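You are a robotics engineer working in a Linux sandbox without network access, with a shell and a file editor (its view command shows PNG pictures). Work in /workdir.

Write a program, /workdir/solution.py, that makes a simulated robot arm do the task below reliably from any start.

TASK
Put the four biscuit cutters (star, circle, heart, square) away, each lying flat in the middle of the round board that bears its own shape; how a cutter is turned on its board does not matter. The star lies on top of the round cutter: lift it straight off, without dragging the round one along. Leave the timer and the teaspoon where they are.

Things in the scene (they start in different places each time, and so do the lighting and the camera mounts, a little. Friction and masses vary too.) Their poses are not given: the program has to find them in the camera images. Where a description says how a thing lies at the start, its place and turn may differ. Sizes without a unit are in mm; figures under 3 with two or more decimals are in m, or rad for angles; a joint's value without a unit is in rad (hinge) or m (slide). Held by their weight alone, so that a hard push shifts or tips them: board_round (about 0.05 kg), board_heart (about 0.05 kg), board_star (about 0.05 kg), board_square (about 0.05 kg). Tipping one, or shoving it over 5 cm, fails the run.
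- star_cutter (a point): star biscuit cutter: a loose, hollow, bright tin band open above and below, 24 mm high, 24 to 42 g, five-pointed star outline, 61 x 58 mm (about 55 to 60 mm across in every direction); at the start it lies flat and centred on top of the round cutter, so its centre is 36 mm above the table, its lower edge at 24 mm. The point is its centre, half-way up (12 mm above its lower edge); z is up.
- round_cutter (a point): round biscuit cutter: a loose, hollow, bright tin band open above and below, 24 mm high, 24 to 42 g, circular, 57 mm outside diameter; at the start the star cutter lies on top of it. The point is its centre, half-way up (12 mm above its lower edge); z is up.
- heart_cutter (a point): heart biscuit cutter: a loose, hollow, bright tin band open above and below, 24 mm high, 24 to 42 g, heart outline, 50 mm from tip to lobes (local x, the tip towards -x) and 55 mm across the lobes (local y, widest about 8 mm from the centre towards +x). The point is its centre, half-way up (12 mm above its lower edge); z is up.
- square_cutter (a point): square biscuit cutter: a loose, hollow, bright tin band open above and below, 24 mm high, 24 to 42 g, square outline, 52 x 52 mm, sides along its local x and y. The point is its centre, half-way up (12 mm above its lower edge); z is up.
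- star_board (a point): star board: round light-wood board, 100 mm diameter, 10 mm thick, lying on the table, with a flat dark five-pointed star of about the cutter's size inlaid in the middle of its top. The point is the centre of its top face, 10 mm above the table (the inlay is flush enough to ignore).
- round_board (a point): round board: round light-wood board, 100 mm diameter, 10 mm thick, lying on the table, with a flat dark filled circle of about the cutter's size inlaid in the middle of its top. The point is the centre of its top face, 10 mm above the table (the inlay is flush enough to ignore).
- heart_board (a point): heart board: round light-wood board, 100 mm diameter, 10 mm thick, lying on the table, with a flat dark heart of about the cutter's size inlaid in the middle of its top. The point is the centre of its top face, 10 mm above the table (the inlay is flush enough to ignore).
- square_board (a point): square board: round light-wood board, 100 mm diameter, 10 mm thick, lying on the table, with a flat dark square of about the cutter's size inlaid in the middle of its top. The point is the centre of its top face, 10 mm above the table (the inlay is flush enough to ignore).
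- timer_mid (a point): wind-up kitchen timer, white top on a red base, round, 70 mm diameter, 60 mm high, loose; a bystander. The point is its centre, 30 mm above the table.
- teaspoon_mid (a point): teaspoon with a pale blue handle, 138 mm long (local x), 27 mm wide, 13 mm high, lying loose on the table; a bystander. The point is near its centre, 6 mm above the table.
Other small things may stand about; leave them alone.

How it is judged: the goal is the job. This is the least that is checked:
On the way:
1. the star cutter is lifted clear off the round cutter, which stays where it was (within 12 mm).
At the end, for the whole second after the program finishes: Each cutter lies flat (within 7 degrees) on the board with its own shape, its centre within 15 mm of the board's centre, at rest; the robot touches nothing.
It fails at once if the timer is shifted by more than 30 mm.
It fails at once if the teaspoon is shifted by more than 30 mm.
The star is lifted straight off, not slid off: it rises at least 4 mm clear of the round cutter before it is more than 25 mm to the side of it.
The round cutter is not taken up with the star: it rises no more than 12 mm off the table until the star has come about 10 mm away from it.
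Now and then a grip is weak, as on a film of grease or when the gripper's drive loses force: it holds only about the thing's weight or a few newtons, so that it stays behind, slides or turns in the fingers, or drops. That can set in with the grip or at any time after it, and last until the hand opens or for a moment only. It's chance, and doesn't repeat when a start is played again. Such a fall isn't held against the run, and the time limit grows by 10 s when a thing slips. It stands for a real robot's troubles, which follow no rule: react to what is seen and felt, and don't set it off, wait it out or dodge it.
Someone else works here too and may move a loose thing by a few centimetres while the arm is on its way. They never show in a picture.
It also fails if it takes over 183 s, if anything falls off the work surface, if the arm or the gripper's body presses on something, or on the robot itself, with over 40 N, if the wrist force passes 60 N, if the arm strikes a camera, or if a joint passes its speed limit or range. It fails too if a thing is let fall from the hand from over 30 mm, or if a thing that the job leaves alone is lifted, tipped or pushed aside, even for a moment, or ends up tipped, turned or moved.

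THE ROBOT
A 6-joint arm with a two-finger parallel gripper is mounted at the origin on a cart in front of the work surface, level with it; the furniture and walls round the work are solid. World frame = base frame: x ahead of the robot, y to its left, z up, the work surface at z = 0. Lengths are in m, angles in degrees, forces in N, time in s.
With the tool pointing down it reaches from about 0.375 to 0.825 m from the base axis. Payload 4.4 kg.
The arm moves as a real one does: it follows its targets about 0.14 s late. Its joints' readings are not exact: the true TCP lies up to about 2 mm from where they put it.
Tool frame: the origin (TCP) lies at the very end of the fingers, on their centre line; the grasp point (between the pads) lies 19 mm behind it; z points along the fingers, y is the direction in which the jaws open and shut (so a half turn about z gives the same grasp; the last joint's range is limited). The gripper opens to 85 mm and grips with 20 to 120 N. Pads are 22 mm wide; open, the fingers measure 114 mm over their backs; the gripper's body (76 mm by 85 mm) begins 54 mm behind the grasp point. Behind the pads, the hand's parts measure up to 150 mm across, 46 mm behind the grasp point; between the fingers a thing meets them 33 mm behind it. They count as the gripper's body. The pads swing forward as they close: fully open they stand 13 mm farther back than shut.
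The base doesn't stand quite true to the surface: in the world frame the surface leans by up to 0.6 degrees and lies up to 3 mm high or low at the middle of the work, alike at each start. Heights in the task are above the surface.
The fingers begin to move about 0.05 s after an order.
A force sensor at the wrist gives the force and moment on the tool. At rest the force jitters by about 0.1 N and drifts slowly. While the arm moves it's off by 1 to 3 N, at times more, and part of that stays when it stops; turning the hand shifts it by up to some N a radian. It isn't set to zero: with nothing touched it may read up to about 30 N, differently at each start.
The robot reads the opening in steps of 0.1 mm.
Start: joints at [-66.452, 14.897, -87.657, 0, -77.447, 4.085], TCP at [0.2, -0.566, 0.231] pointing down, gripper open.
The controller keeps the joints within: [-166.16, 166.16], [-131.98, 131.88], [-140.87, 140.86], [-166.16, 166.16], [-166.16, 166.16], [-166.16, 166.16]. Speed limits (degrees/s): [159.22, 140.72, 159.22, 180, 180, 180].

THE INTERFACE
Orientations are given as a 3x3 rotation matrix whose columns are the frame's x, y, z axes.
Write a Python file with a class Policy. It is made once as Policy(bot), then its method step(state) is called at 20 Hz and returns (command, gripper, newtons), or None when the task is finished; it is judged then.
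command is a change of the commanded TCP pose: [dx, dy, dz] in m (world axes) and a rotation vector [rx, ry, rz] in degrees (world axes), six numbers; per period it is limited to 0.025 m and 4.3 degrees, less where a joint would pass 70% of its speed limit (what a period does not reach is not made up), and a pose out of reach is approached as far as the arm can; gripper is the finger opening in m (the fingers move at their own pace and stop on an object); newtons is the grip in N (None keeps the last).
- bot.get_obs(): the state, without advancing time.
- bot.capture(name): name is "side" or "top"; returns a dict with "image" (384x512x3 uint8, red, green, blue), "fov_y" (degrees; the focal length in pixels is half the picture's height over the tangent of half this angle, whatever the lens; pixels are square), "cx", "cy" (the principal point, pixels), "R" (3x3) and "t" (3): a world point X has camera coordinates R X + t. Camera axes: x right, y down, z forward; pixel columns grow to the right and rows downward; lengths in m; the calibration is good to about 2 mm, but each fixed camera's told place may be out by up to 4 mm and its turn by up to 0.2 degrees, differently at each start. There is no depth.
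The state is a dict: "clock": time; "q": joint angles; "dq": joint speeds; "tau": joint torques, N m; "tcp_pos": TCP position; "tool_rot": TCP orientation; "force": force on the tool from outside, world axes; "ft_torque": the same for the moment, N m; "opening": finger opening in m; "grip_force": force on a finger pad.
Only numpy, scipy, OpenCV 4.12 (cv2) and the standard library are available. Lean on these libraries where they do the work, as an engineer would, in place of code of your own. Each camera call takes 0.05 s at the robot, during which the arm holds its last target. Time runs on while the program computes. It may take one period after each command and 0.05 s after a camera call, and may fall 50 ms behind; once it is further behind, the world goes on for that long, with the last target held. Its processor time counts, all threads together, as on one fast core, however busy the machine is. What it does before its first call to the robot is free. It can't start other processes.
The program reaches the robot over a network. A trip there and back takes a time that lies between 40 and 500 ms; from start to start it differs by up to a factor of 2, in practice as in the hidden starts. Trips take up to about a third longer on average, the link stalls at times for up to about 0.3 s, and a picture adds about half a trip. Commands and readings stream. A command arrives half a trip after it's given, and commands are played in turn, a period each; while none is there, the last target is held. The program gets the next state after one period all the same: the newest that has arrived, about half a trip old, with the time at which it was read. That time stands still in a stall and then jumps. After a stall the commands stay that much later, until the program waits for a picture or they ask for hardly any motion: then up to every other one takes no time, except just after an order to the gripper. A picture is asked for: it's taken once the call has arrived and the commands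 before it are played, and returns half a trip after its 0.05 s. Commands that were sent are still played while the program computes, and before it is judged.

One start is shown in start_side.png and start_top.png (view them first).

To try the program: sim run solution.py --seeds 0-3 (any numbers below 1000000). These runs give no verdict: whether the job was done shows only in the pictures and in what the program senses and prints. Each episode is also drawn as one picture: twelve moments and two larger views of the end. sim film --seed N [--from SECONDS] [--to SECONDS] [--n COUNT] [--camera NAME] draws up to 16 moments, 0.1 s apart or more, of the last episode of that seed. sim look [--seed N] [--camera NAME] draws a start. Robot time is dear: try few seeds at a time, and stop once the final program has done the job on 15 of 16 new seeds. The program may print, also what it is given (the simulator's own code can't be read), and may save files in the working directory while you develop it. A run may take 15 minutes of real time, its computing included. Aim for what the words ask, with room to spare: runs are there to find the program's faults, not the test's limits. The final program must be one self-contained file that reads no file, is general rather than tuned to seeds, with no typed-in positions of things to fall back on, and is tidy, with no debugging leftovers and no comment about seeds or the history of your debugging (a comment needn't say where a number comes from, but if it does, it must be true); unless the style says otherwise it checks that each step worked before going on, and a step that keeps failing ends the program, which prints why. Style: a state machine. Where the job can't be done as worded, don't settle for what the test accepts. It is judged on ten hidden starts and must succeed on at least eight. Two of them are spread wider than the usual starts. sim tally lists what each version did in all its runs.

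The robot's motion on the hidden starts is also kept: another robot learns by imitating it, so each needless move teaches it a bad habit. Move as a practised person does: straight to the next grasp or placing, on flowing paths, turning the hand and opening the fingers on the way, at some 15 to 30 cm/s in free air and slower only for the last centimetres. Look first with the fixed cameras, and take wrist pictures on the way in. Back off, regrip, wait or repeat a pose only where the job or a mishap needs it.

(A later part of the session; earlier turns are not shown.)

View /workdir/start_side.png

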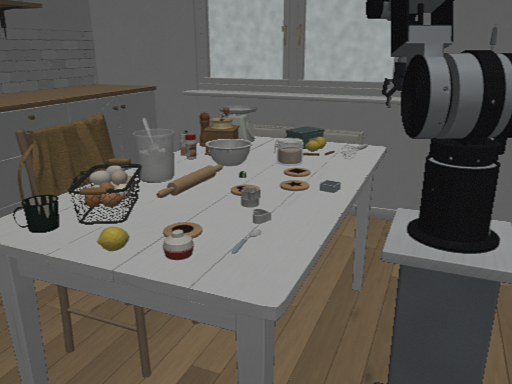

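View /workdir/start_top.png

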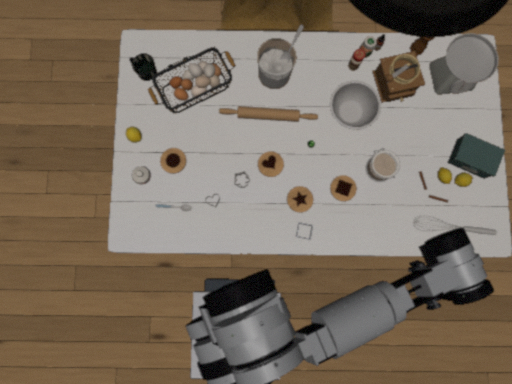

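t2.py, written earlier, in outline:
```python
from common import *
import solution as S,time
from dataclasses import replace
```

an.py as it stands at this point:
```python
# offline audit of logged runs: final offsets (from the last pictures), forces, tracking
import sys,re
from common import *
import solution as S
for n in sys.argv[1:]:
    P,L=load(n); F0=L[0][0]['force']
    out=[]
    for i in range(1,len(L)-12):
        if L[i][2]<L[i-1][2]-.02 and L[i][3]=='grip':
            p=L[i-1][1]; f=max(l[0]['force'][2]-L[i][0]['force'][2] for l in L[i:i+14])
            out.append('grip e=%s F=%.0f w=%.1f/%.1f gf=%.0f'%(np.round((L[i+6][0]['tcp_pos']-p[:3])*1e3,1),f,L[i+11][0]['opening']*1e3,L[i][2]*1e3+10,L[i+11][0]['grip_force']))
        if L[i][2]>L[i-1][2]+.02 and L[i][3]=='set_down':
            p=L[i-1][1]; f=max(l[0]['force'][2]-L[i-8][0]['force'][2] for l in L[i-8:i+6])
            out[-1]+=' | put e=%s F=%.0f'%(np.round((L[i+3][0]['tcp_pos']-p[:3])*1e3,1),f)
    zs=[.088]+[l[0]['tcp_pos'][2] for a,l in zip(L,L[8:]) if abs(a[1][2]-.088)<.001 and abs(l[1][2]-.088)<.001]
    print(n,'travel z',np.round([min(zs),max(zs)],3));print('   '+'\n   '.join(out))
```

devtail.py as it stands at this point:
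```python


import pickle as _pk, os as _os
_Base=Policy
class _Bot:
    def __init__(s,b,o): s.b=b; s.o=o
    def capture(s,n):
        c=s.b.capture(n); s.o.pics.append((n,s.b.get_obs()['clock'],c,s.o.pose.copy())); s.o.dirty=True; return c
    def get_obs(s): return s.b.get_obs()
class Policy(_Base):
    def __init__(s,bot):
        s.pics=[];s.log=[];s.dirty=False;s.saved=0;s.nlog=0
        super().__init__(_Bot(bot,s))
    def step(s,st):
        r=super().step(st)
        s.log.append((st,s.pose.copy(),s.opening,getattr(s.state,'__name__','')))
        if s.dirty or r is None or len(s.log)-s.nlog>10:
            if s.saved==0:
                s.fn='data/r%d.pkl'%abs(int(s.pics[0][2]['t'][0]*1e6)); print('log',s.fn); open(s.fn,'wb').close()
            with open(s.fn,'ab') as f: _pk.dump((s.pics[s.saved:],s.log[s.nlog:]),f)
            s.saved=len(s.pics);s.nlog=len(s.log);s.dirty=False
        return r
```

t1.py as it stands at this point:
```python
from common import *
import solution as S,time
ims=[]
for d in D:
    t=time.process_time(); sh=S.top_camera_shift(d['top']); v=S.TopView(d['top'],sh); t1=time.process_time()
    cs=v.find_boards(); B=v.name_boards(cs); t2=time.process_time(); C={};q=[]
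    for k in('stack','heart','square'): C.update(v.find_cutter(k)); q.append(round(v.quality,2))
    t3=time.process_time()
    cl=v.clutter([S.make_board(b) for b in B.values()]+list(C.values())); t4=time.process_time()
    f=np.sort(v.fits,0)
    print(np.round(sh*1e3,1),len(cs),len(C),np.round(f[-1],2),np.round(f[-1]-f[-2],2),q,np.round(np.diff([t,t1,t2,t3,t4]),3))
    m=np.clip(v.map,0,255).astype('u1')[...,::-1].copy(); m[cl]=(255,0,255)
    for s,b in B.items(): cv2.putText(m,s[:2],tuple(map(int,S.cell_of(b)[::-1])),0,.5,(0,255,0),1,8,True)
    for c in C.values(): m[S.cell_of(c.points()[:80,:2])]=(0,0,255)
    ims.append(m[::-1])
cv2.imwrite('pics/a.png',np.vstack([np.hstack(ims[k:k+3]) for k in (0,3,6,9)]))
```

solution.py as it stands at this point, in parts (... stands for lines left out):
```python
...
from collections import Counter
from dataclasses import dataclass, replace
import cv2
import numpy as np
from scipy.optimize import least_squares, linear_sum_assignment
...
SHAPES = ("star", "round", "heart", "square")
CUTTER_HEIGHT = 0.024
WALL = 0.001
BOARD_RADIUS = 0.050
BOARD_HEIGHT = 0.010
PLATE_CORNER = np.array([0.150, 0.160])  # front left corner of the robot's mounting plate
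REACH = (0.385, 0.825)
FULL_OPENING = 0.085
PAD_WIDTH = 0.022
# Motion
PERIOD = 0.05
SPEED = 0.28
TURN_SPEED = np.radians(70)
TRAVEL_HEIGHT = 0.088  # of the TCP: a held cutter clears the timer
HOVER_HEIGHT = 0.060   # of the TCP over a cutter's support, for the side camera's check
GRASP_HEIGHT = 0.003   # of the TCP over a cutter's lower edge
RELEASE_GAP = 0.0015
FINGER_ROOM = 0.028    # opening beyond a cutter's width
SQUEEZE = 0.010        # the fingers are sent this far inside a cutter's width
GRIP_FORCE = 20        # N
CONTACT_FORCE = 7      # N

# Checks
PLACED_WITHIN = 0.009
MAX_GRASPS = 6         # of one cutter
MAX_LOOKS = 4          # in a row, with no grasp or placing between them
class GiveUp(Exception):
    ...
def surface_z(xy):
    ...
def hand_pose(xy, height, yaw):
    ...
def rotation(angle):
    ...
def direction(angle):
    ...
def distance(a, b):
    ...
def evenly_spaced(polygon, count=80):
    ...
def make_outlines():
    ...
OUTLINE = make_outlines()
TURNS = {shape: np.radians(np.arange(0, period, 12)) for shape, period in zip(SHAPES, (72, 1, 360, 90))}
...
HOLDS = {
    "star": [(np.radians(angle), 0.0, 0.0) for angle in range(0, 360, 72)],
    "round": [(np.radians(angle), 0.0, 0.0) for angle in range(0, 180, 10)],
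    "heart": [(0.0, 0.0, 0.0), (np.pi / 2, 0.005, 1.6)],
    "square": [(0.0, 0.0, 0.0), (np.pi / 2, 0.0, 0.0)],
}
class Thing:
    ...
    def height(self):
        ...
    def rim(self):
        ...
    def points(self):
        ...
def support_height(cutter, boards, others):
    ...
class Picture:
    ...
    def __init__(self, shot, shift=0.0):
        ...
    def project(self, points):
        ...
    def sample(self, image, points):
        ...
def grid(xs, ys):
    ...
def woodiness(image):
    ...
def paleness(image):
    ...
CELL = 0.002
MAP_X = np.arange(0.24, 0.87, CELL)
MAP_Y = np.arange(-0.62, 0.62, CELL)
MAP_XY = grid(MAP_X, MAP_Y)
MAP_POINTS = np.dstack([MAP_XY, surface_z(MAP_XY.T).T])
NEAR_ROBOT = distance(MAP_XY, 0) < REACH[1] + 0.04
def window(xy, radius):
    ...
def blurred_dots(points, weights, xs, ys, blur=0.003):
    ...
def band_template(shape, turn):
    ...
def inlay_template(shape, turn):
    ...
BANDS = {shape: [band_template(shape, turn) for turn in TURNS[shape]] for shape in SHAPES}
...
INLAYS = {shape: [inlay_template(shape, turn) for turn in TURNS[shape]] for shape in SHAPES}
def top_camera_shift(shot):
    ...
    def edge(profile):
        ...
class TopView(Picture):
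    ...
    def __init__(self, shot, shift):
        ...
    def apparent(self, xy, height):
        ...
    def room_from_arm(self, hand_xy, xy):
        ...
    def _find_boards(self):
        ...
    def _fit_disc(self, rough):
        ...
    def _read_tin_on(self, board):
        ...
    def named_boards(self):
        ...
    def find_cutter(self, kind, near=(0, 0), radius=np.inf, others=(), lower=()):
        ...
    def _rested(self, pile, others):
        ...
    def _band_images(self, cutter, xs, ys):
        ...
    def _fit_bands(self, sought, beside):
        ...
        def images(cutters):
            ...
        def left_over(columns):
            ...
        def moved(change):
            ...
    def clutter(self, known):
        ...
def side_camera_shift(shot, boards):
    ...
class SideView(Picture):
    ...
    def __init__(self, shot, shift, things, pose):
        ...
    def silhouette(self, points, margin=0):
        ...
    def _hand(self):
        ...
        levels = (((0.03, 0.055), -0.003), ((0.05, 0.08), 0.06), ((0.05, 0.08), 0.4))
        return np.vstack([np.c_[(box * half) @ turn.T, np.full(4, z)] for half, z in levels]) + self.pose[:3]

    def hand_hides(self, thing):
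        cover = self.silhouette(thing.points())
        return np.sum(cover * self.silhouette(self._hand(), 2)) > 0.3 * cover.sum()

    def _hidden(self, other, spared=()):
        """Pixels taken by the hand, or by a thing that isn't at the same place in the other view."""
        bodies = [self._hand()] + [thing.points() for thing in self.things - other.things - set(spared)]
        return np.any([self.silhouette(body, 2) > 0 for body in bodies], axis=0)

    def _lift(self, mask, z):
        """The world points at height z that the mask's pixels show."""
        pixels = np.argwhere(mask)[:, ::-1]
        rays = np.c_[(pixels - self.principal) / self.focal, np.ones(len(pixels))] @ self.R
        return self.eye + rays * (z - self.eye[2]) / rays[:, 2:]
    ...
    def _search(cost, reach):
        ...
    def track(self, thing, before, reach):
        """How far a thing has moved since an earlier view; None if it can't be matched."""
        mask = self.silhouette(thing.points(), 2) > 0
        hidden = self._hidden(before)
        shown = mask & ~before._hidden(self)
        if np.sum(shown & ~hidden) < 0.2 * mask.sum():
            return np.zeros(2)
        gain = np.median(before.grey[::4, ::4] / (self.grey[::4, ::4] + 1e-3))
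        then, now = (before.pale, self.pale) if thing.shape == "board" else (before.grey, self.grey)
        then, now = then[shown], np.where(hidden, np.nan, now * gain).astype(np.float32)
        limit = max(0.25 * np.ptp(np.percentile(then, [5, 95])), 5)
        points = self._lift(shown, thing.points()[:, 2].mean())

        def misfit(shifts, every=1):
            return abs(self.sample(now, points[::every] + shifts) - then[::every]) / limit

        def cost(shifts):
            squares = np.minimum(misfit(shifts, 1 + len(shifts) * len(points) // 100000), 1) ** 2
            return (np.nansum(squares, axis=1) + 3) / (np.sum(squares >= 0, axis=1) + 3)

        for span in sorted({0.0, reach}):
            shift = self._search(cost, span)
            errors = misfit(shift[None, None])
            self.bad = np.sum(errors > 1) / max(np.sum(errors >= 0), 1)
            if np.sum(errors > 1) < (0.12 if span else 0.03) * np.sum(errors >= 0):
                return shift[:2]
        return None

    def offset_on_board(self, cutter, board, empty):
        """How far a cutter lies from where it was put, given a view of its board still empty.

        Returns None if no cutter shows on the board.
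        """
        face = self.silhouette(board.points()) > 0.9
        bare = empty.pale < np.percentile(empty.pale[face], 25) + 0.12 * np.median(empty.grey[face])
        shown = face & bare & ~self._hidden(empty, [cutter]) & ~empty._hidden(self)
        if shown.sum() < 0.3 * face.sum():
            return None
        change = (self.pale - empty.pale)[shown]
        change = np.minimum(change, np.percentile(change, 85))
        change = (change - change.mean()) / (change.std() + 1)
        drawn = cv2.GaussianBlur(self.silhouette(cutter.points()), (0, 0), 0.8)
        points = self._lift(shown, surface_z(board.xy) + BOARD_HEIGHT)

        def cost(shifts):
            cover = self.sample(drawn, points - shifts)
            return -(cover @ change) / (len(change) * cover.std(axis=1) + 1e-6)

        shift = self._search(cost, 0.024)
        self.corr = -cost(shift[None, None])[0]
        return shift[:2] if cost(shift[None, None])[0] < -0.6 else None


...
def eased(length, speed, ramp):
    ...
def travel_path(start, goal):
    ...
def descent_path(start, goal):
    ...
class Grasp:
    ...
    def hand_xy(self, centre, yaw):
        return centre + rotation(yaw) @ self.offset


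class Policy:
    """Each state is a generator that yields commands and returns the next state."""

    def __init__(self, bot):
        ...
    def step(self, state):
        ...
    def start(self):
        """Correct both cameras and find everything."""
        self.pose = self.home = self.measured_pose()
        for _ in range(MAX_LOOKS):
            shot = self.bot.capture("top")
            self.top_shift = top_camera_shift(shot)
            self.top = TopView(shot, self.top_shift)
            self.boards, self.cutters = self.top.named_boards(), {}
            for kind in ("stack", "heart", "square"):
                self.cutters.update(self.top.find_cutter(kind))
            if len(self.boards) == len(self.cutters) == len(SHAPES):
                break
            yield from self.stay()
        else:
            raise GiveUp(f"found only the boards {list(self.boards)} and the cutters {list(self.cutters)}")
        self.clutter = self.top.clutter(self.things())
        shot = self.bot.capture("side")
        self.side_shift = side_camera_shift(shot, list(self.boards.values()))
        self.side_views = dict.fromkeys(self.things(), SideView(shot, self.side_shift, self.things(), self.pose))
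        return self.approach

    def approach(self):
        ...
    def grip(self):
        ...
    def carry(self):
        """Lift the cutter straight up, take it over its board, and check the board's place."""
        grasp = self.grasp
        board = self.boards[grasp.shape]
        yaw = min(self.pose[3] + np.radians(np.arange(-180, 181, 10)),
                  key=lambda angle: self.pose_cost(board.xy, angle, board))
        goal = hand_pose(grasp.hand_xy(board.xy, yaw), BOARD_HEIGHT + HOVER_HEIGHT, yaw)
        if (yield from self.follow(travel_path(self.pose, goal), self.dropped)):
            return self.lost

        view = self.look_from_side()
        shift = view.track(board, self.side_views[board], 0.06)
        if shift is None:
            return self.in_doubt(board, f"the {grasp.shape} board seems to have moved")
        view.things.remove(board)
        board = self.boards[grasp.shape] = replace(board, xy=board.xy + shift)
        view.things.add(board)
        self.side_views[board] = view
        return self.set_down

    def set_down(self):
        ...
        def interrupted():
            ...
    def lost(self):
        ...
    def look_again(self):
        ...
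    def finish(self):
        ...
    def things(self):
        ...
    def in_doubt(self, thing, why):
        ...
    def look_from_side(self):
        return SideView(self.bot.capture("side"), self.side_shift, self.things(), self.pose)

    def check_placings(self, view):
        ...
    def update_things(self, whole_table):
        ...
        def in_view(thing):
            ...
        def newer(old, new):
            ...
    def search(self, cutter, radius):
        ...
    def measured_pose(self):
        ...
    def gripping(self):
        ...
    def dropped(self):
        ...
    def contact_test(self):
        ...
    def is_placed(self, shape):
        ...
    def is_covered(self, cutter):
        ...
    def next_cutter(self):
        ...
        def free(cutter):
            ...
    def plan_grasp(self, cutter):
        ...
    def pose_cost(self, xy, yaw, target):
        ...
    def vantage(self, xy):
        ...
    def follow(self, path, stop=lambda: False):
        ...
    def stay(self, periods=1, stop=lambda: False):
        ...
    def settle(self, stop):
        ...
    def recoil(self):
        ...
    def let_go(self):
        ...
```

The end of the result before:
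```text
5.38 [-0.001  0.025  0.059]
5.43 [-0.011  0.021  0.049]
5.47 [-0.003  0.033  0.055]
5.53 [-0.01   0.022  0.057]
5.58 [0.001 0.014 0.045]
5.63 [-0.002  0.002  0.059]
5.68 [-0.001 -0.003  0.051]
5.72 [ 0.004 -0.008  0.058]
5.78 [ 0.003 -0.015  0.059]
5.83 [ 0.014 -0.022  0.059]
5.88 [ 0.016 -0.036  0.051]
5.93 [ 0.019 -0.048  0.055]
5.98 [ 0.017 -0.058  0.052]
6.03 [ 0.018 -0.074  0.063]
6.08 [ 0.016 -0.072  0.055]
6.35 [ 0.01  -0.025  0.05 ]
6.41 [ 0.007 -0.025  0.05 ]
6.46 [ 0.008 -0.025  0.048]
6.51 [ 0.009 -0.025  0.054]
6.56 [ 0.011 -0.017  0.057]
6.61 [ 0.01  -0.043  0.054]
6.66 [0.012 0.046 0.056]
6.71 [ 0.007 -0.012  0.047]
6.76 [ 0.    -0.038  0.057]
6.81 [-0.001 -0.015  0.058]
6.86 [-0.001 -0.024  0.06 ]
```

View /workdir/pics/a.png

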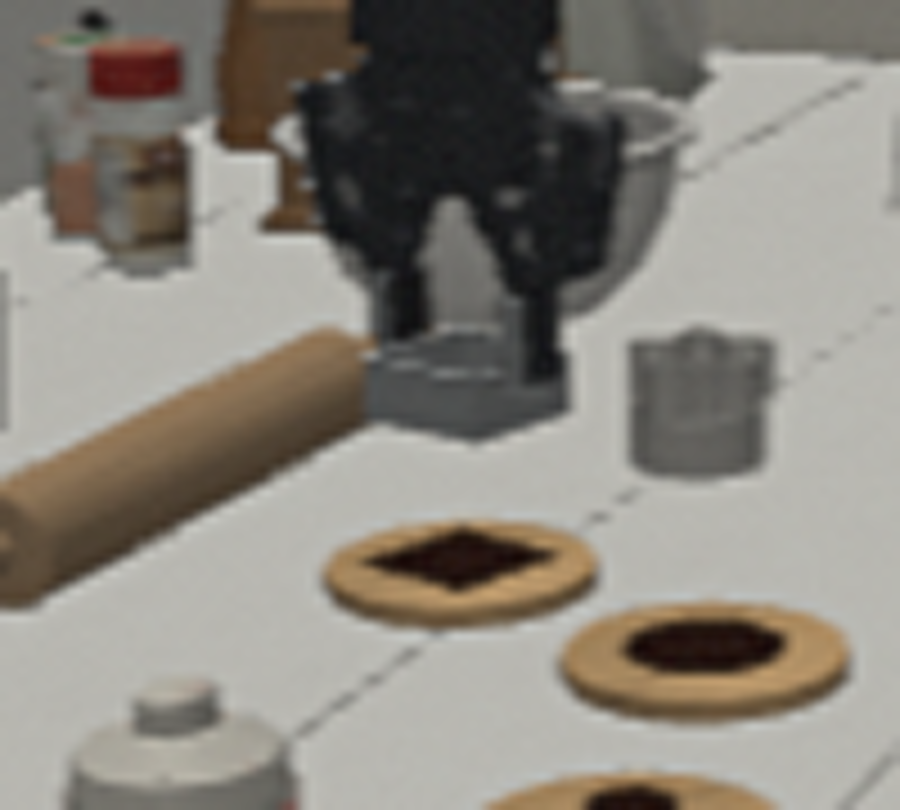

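```bash
cd /workdir; python3 - <<'E'
s=open('solution.py').read()
def rep(a,b):
    global s
    assert s.count(a)==1,a
    s=s.replace(a,b)
rep('''    def offset_on_board(''','''    def sag(self, cutter, before):
        """How far a held cutter hangs below its given place; None if the background hides that."""
        points, drops = cutter.points(), np.arange(-0.006, 0.026, 0.001)
        drawn = self.silhouette(points)
        swept = self.silhouette(np.vstack([points, points - [0, 0, drops[-1]]]), 1) > 0
        # Only rows below the near rim count: there the fingers are out of the way.
        first_row = int(self.project(points[len(points) // 2:])[:, 1].max()) + 2
        swept[:first_row] = False
        shown = swept & ~before._hidden(self) & ~self._moved(before)
        now, then = self.image[shown] * self._gain(before), before.image[shown]
        changed = distance(now, then) > 25
        if changed.sum() < 10:
            return None
        tin = np.median(now[changed], axis=0)
        if np.sum(distance(then, tin) > 25) < 0.5 * swept.sum():
            return None
        evidence = np.clip((distance(now, then) - distance(now, tin)) / np.maximum(distance(then, tin), 40), -1, 1)
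        pixels = np.argwhere(shown)[:, ::-1]
        centre = points.mean(0)
        slides = self.project(centre - np.outer(drops, [0, 0, 1])) - self.project(centre)
        filled = np.maximum.accumulate(drawn[::-1], axis=0)[::-1]
        cover = cv2.remap(filled, np.float32(pixels - slides[:, None]), None, cv2.INTER_LINEAR)
        return drops[np.argmax(cover @ evidence)]

    def offset_on_board(''')
rep('''    def _hidden(self, other, spared=()):
        """Pixels taken by the hand, or by a thing that isn't at the same place in the other view."""
        bodies = [self._hand()] + [thing.points() for thing in self.things - other.things - set(spared)]
        return np.any([self.silhouette(body, 2) > 0 for body in bodies], axis=0)
''','''    def _moved(self, other, spared=None):
        """Pixels taken by things that aren't at the same place in the other view."""
        mask = np.zeros(self.grey.shape, bool)
        for thing in self.things - other.things - {spared}:
            mask |= self.silhouette(thing.points(), 2) > 0
        return mask

    def _hidden(self, other, spared=None):
        return self._moved(other, spared) | (self.silhouette(self._hand(), 2) > 0)

    def _gain(self, other):
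        """The factor that brings this picture to the other's exposure."""
        return np.median((other.grey[::4, ::4] + 1) / (self.grey[::4, ::4] + 1))
''')
rep("self._hidden(empty, [cutter])","self._hidden(empty, cutter)")
rep('''        gain = np.median(before.grey[::4, ::4] / (self.grey[::4, ::4] + 1e-3))
''','')
rep("now * gain)","now * self._gain(before))")
rep('''        return SideView(self.bot.capture("side"), self.side_shift, self.things(), self.pose)''',
'''        shot = self.bot.capture("side")
        self.obs = self.bot.get_obs()
        return SideView(shot, self.side_shift, self.things(), self.measured_pose())''')
rep('''        view.things.remove(board)
''','''        grasp.sag = view.sag(grasp.cutter_at(view.pose), self.side_views[board])
        print("   sag", grasp.sag)
        view.things.remove(board)
''')
rep('''        return centre + rotation(yaw) @ self.offset
''','''        return centre + rotation(yaw) @ self.offset

    def cutter_at(self, pose):
        xy = pose[:2] - rotation(pose[3]) @ self.offset
        return Thing(self.shape, xy, pose[3] + self.turn, pose[2] - self.height - surface_z(xy))
''')
open('solution.py','w').write(s)
s=open('devtail.py').read()
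s=s.replace("s.o.pose.copy()))","s.o.pose.copy(),s.b.get_obs(),__import__('copy').copy(s.o.grasp and s.o.grasp.__dict__)))").replace("len(s.log)-s.nlog>10","len(s.log)-s.nlog>3")
open('devtail.py','w').write(s)
E
cat > t3.py <<'E'
from t2 import *
# replay logged runs through the policy to get the sag estimates offline
class Bot:
    def __init__(s,P,L): s.P=list(P);s.L=L
    def capture(s,n):
        p=s.P.pop(0); assert p[0]==n; s.t=p[1]; return p[2]
    def get_obs(s):
        T=[l[0]['clock'] for l in s.L]; st=dict(s.L[min(np.searchsorted(T,s.t),len(T)-1)][0])
        return st
import sys
for n in sys.argv[1:]:
    P,L=load(n); pol=S.Policy(Bot(P,L)); print(n)
    try:
        for l in L:
            if pol.step(l[0]) is None: break
    except IndexError: print('out of pics')
E
python3 t3.py 22065 9623 18273 16097
```

```text
22065
   sag 0.003000000000000001
9623
   sag -0.006
   sag -0.006
   sag 0.0
   sag None
All four cutters lie on their boards.
18273
   sag 0.0
   sag -0.006
   sag -0.006
   sag -0.006
All four cutters lie on their boards.
16097
   sag None
   sag -0.006
   sag -0.004
   sag -0.003
All four cutters lie on their boards.
```

```bash
cd /workdir; cat > t4.py <<'E'
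import sys; args=sys.argv[1:]; sys.argv=sys.argv[:1]
from t3 import *
ims=[]; orig=S.SideView.sag
def sag(self,c,before):
    r=orig(self,c,before); P=self.project(c.points()); u=P.mean(0).astype(int); k=7
    row=[]
    for v in (self,before):
        a=cv2.resize(v.image[u[1]-16:u[1]+18,u[0]-18:u[0]+18,::-1].astype('u1'),None,fx=k,fy=k,interpolation=cv2.INTER_NEAREST)
        cv2.polylines(a,[cv2.convexHull(np.int32((P-u+[18.5,16.5])*k))],True,(0,0,255)); row.append(a)
    cv2.putText(row[0],str(r if r is None else round(r*1e3)),(5,20),0,.7,(0,255,0),2)
    ims.append(np.hstack(row)); return r
S.SideView.sag=sag
for n in args:
    P,L=load(n); pol=S.Policy(Bot(P,L))
    try:
        for l in L:
            if pol.step(l[0]) is None: break
    except (IndexError,AssertionError): print('out of pics')
while len(ims)%3: ims.append(ims[0]*0)
cv2.imwrite('pics/a.png',np.vstack([np.hstack(ims[k:k+3]) for k in range(0,len(ims),3)]))
E
python3 t4.py 22065 9623 18273 16097 >/dev/null
```

View /workdir/pics/a.png

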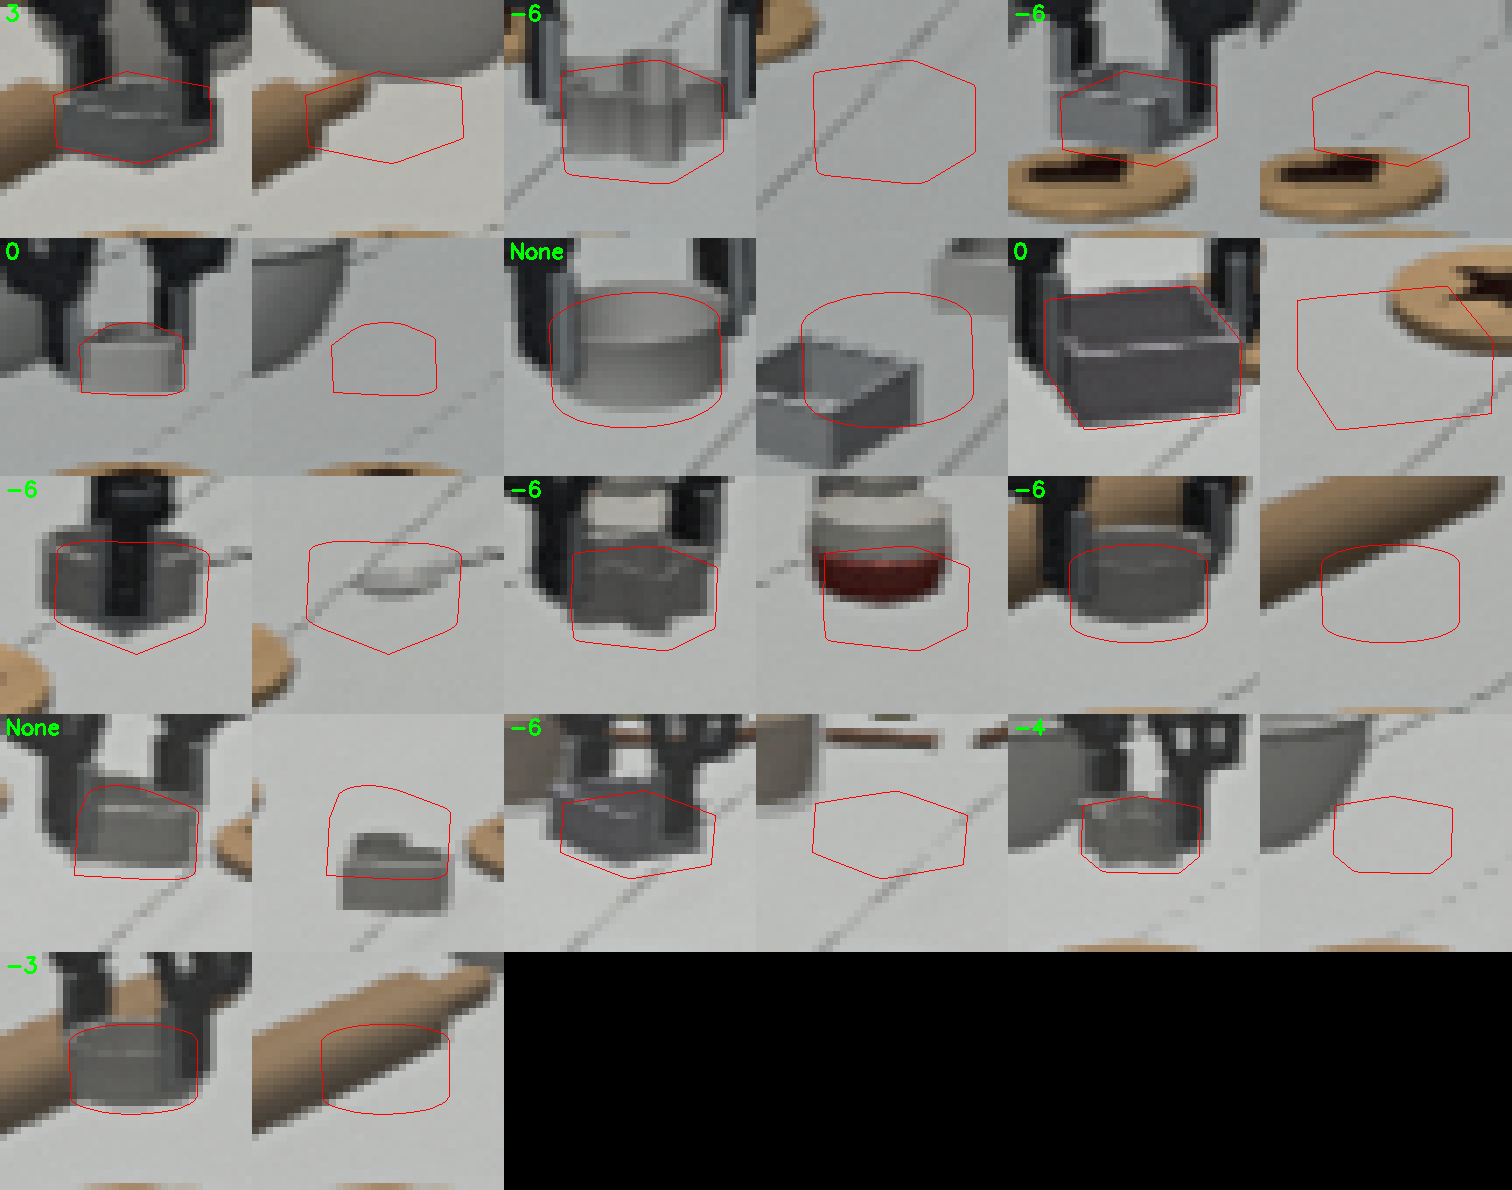

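```bash
cd /workdir; python3 - <<'E'
s=open('solution.py').read()
def rep(a,b):
    global s
    assert s.count(a)==1,a
    s=s.replace(a,b)
a=s.index("    def sag(");b=s.index("    def offset_on_board")
s=s[:a]+'''    def sag(self, cutter, before):
        """How far a held cutter hangs below its given place, against the background of an earlier view."""
        points, drops = cutter.points(), np.arange(-0.008, 0.024, 0.001)
        swept = self.silhouette(np.vstack([points, points - [0, 0, drops[-1]]]), 1) > 0
        swept[:int(self.project(points[len(points) // 2:])[:, 1].max())] = False  # above the near rim
        table = np.percentile(before.image[cv2.dilate(np.uint8(swept), np.ones((25, 25))) > 0], 80, axis=0)
        then = np.where(before._hidden(self)[swept, None], table, before.image[swept])
        now = self.image[swept] * self._gain(before)
        known = ~self._moved(before)[swept]
        changed = known & (distance(now, then) > 20)
        if changed.sum() < 10:
            return 0.0
        tin = np.median(now[changed], axis=0)
        # Towards 1 where a pixel has turned to tin, towards -1 where it still shows the background.
        evidence = known * (distance(now, then) - distance(now, tin)) / np.maximum(distance(then, tin), 40)
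        down_to_edge = np.maximum.accumulate(self.silhouette(points)[::-1], axis=0)[::-1]
        lifted = self._lift(swept, points[:, 2].min())
        slides = self.project(points.mean(0) - np.outer(drops, [0, 0, 1])) - self.project(points.mean(0))
        cover = cv2.remap(down_to_edge, np.float32(np.argwhere(swept)[:, ::-1] - slides[:, None]), None, cv2.INTER_LINEAR)
        return drops[np.argmax(cover @ evidence)]

'''.replace("        lifted = self._lift(swept, points[:, 2].min())\n","")+s[b:]
rep('''        grasp.sag = view.sag(grasp.cutter_at(view.pose), self.side_views[board])
        print("   sag", grasp.sag)
''','''        sag = view.sag(grasp.cutter_at(view.pose), self.side_views[board])
        print("   sag", round(sag * 1e3))
        if sag > RELEASE_GAP:
            print(f"The {grasp.shape} cutter hangs {1000 * sag:.0f} mm low in the fingers.")
            grasp.height += sag + SAG_MARGIN
''')
rep("RELEASE_GAP = 0.0015\n","RELEASE_GAP = 0.002\nSAG_MARGIN = 0.003     # added to that for a cutter that has slid in the fingers\n")
open('solution.py','w').write(s)
s=open('t3.py').read()
s=s.replace("s.t=p[1];","s.t=p[1]; s.p=p;").replace("        T=[l","        if len(s.p)>4: return s.p[4]\n        T=[l")
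open('t3.py','w').write(s)
E
python3 t3.py 22065 9623 18273 16097 | tr '\n' ' '
cat solution.py devtail.py > dev.py; sim run dev.py --seeds 5-10 | grep -v drawn| tee out.txt; N=$(grep -o 'data/r[0-9]*' out.txt | cut -c7-); python3 an.py $N; python3 t4.py $N >/dev/null
```

View /workdir/pics/a.png

```text
22065    sag 3 The square cutter hangs 3 mm low in the fingers. 9623    sag -8    sag -6    sag 0    sag -7 All four cutters lie on their boards. 18273    sag 0    sag -6    sag -8    sag -8 All four cutters lie on their boards. 16097    sag -6    sag -7    sag -4    sag -3 All four cutters lie on their boards. seed 5: ran (27.92 s, 0.27 s of it while the program computed)
  peaks (forces smoothed over 0.04 s; joint_speed as a share of its limit): {'wrist_N': 14.2, 'joint_speed': 0.31}
  printed:
    log data/r18168.pkl
       sag -3
       sag -3
       sag -3
       sag -3
    All four cutters lie on their boards.
seed 6: ran (30.97 s, 0.26 s of it while the program computed)
  peaks (forces smoothed over 0.04 s; joint_speed as a share of its limit): {'wrist_N': 11.28, 'joint_speed': 0.44}
  printed:
    log data/r45874.pkl
       sag -6
       sag -7
       sag 0
       sag -4
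    All four cutters lie on their boards.
seed 7: ran (29.34 s, 0.26 s of it while the program computed)
  peaks (forces smoothed over 0.04 s; joint_speed as a share of its limit): {'wrist_N': 7.93, 'joint_speed': 0.28}
  printed:
    log data/r41912.pkl
       sag 0
       sag -7
       sag -5
       sag -7
    All four cutters lie on their boards.
seed 8: ran (31.31 s, 0.24 s of it while the program computed)
  peaks (forces smoothed over 0.04 s; joint_speed as a share of its limit): {'wrist_N': 9.98, 'joint_speed': 0.55}; upsets: ['board_star was moved 16 mm at 8.5 s']
  printed:
    log data/r22657.pkl
       sag -6
       sag 0
       sag -7
       sag -3
    All four cutters lie on their boards.
seed 9: ran (33.76 s, 0.34 s of it while the program computed)
  peaks (forces smoothed over 0.04 s; joint_speed as a share of its limit): {'wrist_N': 11.44, 'joint_speed': 0.39}; upsets: ['board_star was moved 22 mm at 16.3 s']
  printed:
    log data/r16969.pkl
       sag -4
       sag -3
       sag -7
    24.6 s: the round cutter slipped.
       sag -6
    All four cutters lie on their boards.
seed 10: ran (29.96 s, 0.27 s of it while the program computed)
  peaks (forces smoothed over 0.04 s; joint_speed as a share of its limit): {'wrist_N': 9.2, 'joint_speed': 0.42}
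  printed:
    log data/r30504.pkl
       sag -6
       sag -5
       sag -7
       sag -8
    All four cutters lie on their boards.
6 run
18168 travel z [0.088 0.097]
   grip e=[-0.2 -0.1  0.1] F=10 w=56.4/56.4 gf=21 | put e=[-0.4 -0.2  0.2] F=1
   grip e=[-0.3 -0.5  0.3] F=3 w=48.4/48.6 gf=20 | put e=[-0.4 -0.5  0.2] F=1
   grip e=[-0.2 -0.5  0.4] F=14 w=51.6/51.4 gf=22 | put e=[-0.6 -0.1  0.1] F=0
   grip e=[-0.3 -0.2  0.2] F=15 w=55.8/56.0 gf=21 | put e=[-0.3 -0.2  0.5] F=0
45874 travel z [0.088 0.096]
   grip e=[-0.7  0.1 -0.2] F=0 w=48.4/48.6 gf=20 | put e=[-0.4 -0.5 -0. ] F=0
   grip e=[ 0.5 -0.3  1.5] F=11 w=56.2/56.4 gf=19 | put e=[-0.5 -0.6 -0.1] F=1
   grip e=[-1.  -0.4 -0.8] F=4 w=55.6/56.0 gf=21 | put e=[-0.4 -0.6 -0.2] F=0
   grip e=[-0.3  0.1 -0.3] F=8 w=51.6/51.4 gf=22 | put e=[-0.5 -0.2  0.1] F=1
41912 travel z [0.082 0.096]
   grip e=[-0.3 -0.1  0.2] F=1 w=51.6/51.4 gf=21 | put e=[-0.  -0.2  0.5] F=1
   grip e=[-0.1 -0.2  0.2] F=9 w=56.2/56.4 gf=21 | put e=[-0.2 -0.7 -0.2] F=0
   grip e=[-0.3 -0.5  0. ] F=12 w=48.3/48.6 gf=21 | put e=[-0.4 -0.6  0.2] F=1
   grip e=[-0.2 -0.5 -0.1] F=11 w=55.9/56.0 gf=21 | put e=[-0.4  0.3 -0.7] F=1
22657 travel z [0.087 0.095]
   grip e=[-0.4  0.  -0. ] F=6 w=48.4/48.6 gf=20 | put e=[-0.5 -0.3  0.2] F=0
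   grip e=[-0.2 -0.4  0.2] F=19 w=51.6/51.4 gf=22 | put e=[-0.4 -0.7  0.2] F=1
   grip e=[-0.1 -0.4  0.4] F=10 w=56.4/56.4 gf=21 | put e=[ 1.2 -0.3  2.2] F=0
   grip e=[-0.3  0.4 -0.2] F=6 w=55.6/56.0 gf=21 | put e=[-0.8 -0.5  0.2] F=0
16969 travel z [0.088 0.096]
   grip e=[-0.4  0.5 -0.6] F=8 w=48.4/48.6 gf=20 | put e=[-0.9 -0.1 -0. ] F=1
   grip e=[ 0.  -0.5  0.5] F=8 w=51.6/51.4 gf=21 | put e=[-0.4 -0.3  0.1] F=0
   grip e=[0.6 0.  1.5] F=12 w=56.0/56.4 gf=20 | put e=[ 0.3 -0.1  0.2] F=1
   grip e=[-0.3 -0.5  0.3] F=14 w=55.5/56.0 gf=21
   grip e=[-0.8 -0.4 -0.5] F=3 w=55.9/56.0 gf=21 | put e=[-0.7 -0.2 -0.1] F=0
30504 travel z [0.088 0.097]
   grip e=[-0.2 -0.1  0.3] F=26 w=51.6/51.4 gf=21 | put e=[-0.4 -0.6  0.2] F=0
   grip e=[ 0.4 -0.2  0.9] F=12 w=57.0/56.4 gf=21 | put e=[-0.6 -0.5 -0.1] F=0
   grip e=[-0.3 -0.4  0.2] F=12 w=48.4/48.6 gf=21 | put e=[-0.5 -0.1  0.3] F=1
   grip e=[-0.4 -0.5  0.1] F=17 w=55.6/56.0 gf=21 | put e=[-0.3 -0.1  0.3] F=1
```

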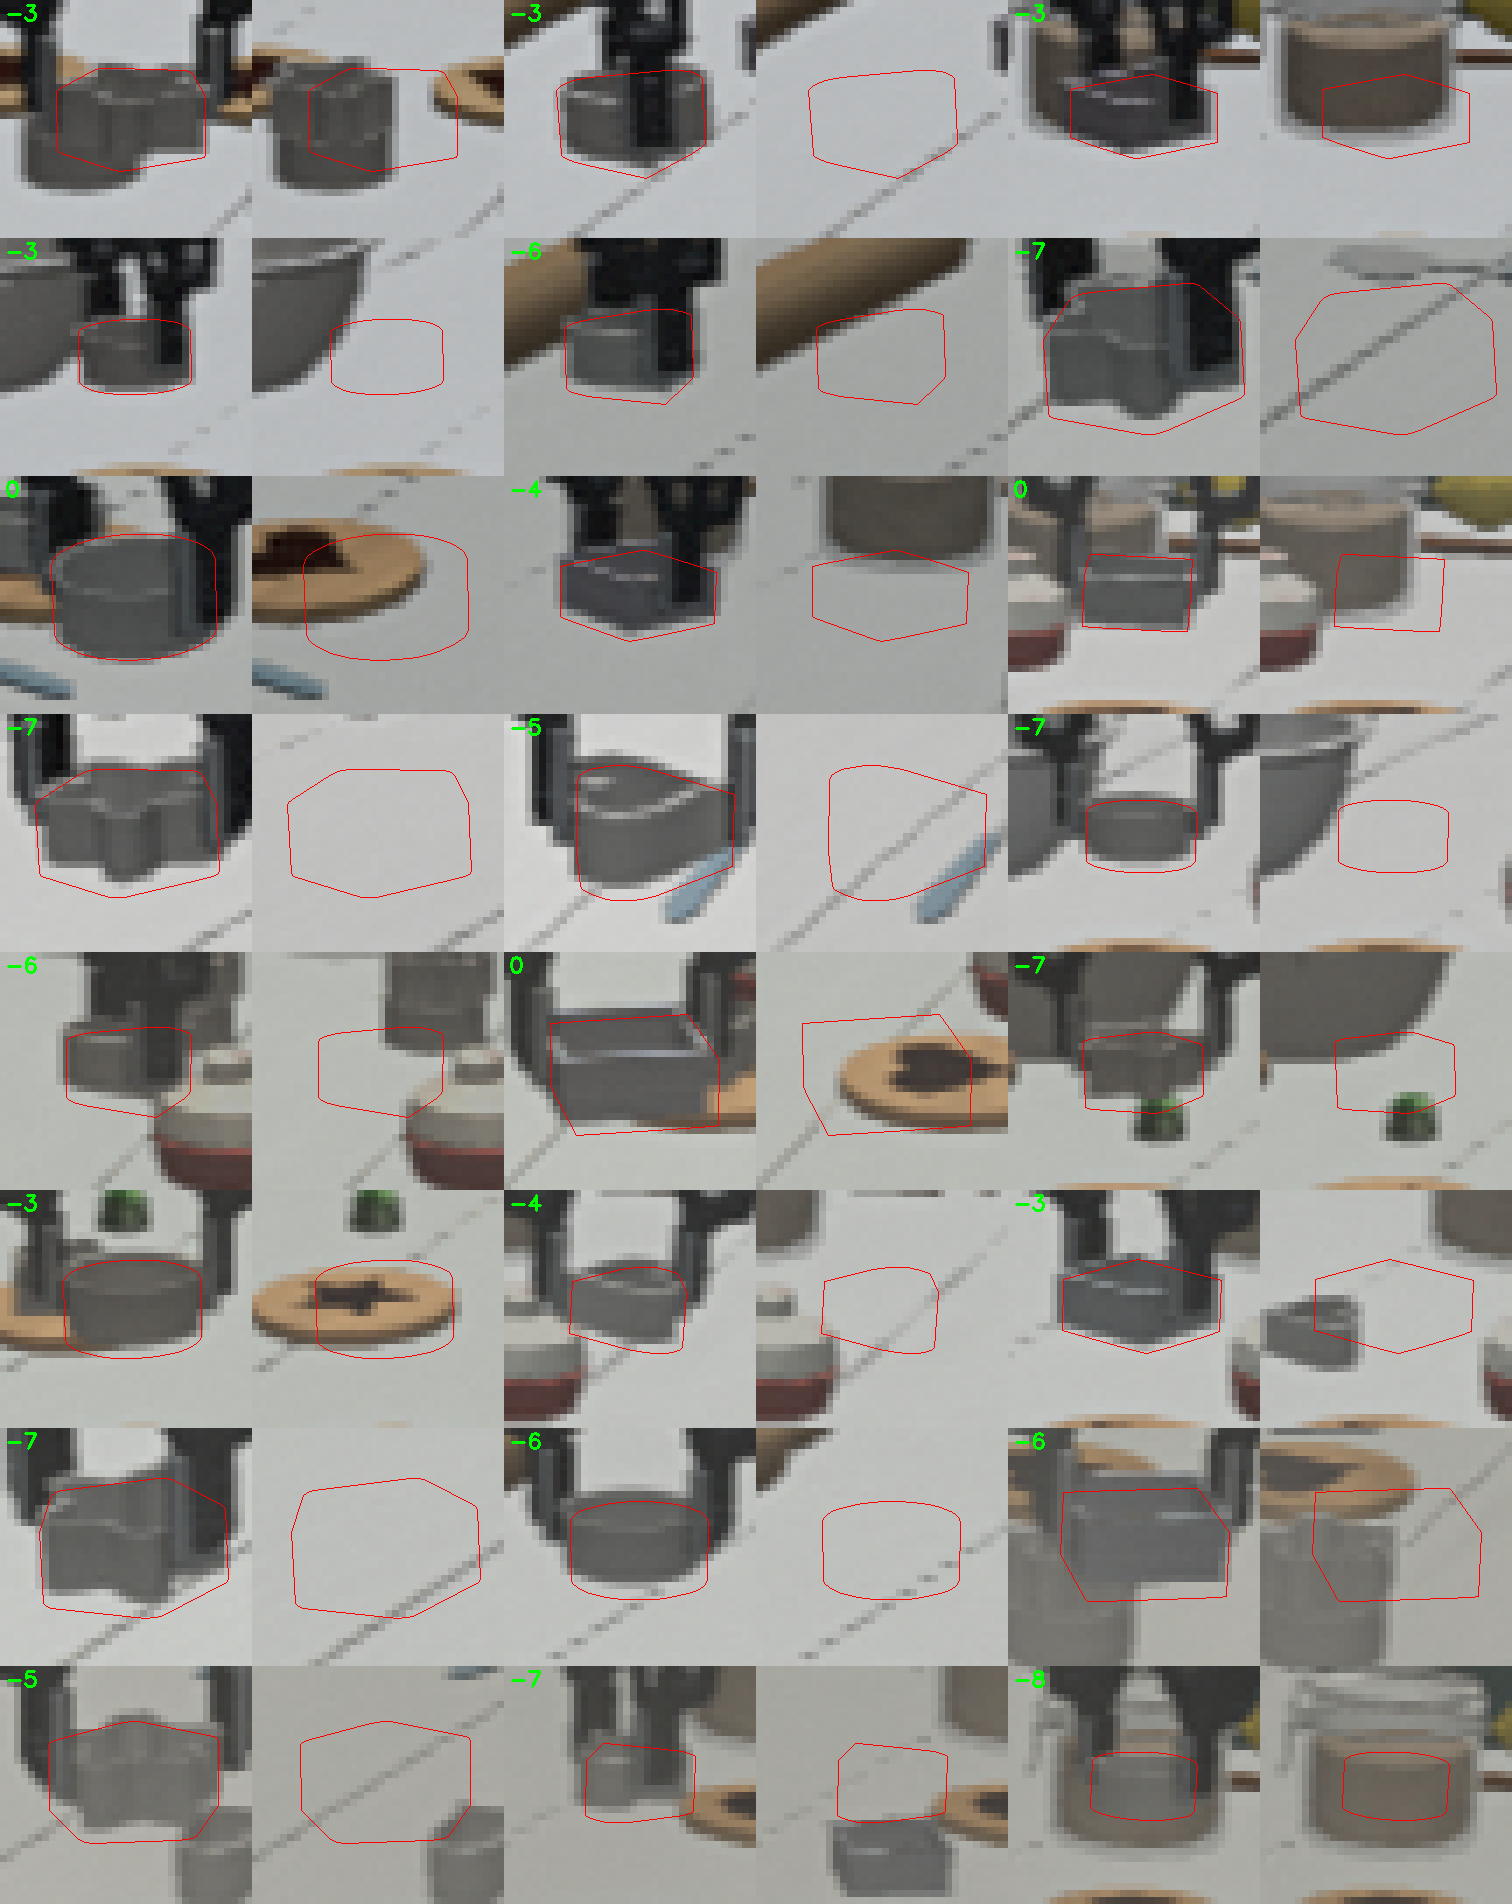

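```bash
cd /workdir; cat > t5.py <<'E'
import sys; args=sys.argv[1:]; sys.argv=sys.argv[:1]
from t3 import *
orig=S.SideView.sag; A=[]
def sag(self,c,before):
    r=orig(self,c,before); p=pol.bot.p; t=p[4]['clock']
    T=np.array([l[0]['clock'] for l in L]); Z=np.array([l[0]['tcp_pos'] for l in L]); k=np.searchsorted(T,t-1e-3)
    sys.stderr.write('%6s %4.0f  dz %.1f  prev %s  t %s  next %s dq %s dxy %s\n'%(c.shape,r*1e3,(p[4]['tcp_pos'][2]-p[3][2])*1e3,np.round((Z[k-2:k,2]-p[3][2])*1e3,1),np.round(T[k-2:k+2]-t,2),np.round((Z[k:k+2,2]-p[3][2])*1e3,1),np.round(p[4]['dq'][:3],1),np.round((p[4]['tcp_pos'][:2]-p[3][:2])*1e3,1)))
    return r
S.SideView.sag=sag
for n in args:
    P,L=load(n); pol=S.Policy(Bot(P,L))
    try:
        for l in L:
            if pol.step(l[0]) is None: break
    except (IndexError,AssertionError): print('out of pics')
E
python3 t5.py 18168 45874 41912 22657 16969 30504 >/dev/null
```

```text
  star   -3  dz 9.0  prev [18.8 15.9]  t [-0.23 -0.18  0.05  0.1 ]  next [8.  6.9] dq [ 1.4  0.5 -2.1] dxy [4.5 0.7]
 heart   -3  dz -0.1  prev [12.   8.7]  t [-0.21 -0.17  0.05  0.1 ]  next [-0.3  0.1] dq [-1.6  3.5  3.2] dxy [-4.6  1.4]
square   -3  dz 6.0  prev [17.7 14. ]  t [-0.21 -0.16  0.04  0.1 ]  next [4.8 3.4] dq [-1.6  2.3 -1.8] dxy [2.7 0.2]
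 round   -3  dz 1.8  prev [12.4  8.8]  t [-0.21 -0.16  0.05  0.1 ]  next [1.6 1.9] dq [-1.6  3.   3. ] dxy [-0.8  3.5]
 heart   -6  dz 0.4  prev [13.6  9.6]  t [-0.2  -0.15  0.04  0.09]  next [-0.5 -0.6] dq [0.2 3.8 1.6] dxy [-2.8 -1.2]
  star   -7  dz -0.1  prev [22.  18.2]  t [-0.3  -0.25  0.05  0.09]  next [-0.7 -0.7] dq [0.5 2.6 1. ] dxy [-0.8 -2.2]
 round    0  dz -1.5  prev [16.8 16.2]  t [-0.36 -0.35  0.06  0.11]  next [-1.5 -1.5] dq [ 0.  -0.2 -0.1] dxy [-1.6 -2.7]
square   -4  dz 7.8  prev [20.7 18.5]  t [-0.28 -0.23  0.05  0.1 ]  next [6.5 5.4] dq [ 1.8  1.5 -2.2] dxy [ 2.8 -3.6]
square    0  dz 0.4  prev [12.7  9. ]  t [-0.27 -0.21  0.05  0.1 ]  next [0.6 0.9] dq [-1.8  2.7  2.5] dxy [-3.7  4.4]
  star   -7  dz -0.6  prev [23.2 22.7]  t [-0.47 -0.43  0.05  0.11]  next [-0.9 -0.9] dq [-0.1  1.6  0.2] dxy [-2.3 -1.9]
 heart   -5  dz 5.2  prev [20.2 17.5]  t [-0.27 -0.22  0.04  0.1 ]  next [4.2 3. ] dq [ 0.7  2.1 -1.3] dxy [1.9 0.5]
 round   -7  dz -1.6  prev [17.6 13. ]  t [-0.26 -0.2   0.05  0.1 ]  next [-2.2 -2.2] dq [-0.2  2.4  0.1] dxy [-3.1  1.2]
 heart   -6  dz 4.8  prev [17.4 14.9]  t [-0.23 -0.18  0.05  0.1 ]  next [2.6 1. ] dq [ 1.2  6.2 -0.9] dxy [ 1.2 -1. ]
square    0  dz 4.8  prev [22.8 21.5]  t [-0.4  -0.34  0.05  0.1 ]  next [3.7 3.1] dq [ 0.8  1.  -2.7] dxy [2.4 0.5]
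  star   -7  dz -1.6  prev [17.6 14.4]  t [-0.26 -0.22  0.05  0.1 ]  next [-2.3 -2.3] dq [0.4 2.4 0.2] dxy [-3.6 -0.5]
 round   -3  dz -1.3  prev [18.2 16.8]  t [-0.36 -0.32  0.05  0.1 ]  next [-1.9 -1.7] dq [1.  3.2 1.1] dxy [-3.2 -2.2]
 heart   -4  dz 7.7  prev [17.2 14.5]  t [-0.21 -0.15  0.05  0.1 ]  next [6.2 4.9] dq [ 1.9  1.9 -2.7] dxy [ 3.2 -3.4]
square   -3  dz -0.0  prev [12.5  8.4]  t [-0.21 -0.15  0.05  0.1 ]  next [-0.9 -0.9] dq [-1.8  4.2  1.6] dxy [-3.   2.2]
  star   -7  dz 1.6  prev [17.9 13.6]  t [-0.24 -0.19  0.06  0.11]  next [1.1 1. ] dq [0.4 2.4 0.9] dxy [-0.2 -0.2]
 round   -6  dz 2.0  prev [17.4 14. ]  t [-0.2  -0.16  0.04  0.09]  next [ 0.4 -0.3] dq [-0.3  4.5 -0. ] dxy [ 0.1 -0. ]
square   -6  dz 4.6  prev [19.5 17.5]  t [-0.33 -0.28  0.05  0.08]  next [2.6 1.6] dq [ 1.6  4.6 -1.3] dxy [ 2.5 -0.6]
  star   -5  dz 0.4  prev [15.3 10.7]  t [-0.22 -0.17  0.06  0.1 ]  next [-0.1 -0.1] dq [0.7 2.5 0.4] dxy [-1.6 -2. ]
 heart   -7  dz 3.9  prev [19.7 17.1]  t [-0.22 -0.17  0.06  0.1 ]  next [ 0.8 -0.4] dq [-0.5  5.7 -1.4] dxy [ 0.7 -0.2]
 round   -8  dz 0.1  prev [13.1  9.7]  t [-0.37 -0.32  0.05  0.09]  next [0.2 0.4] dq [-0.1 -0.1 -0. ] dxy [-0.9  2.1]
```

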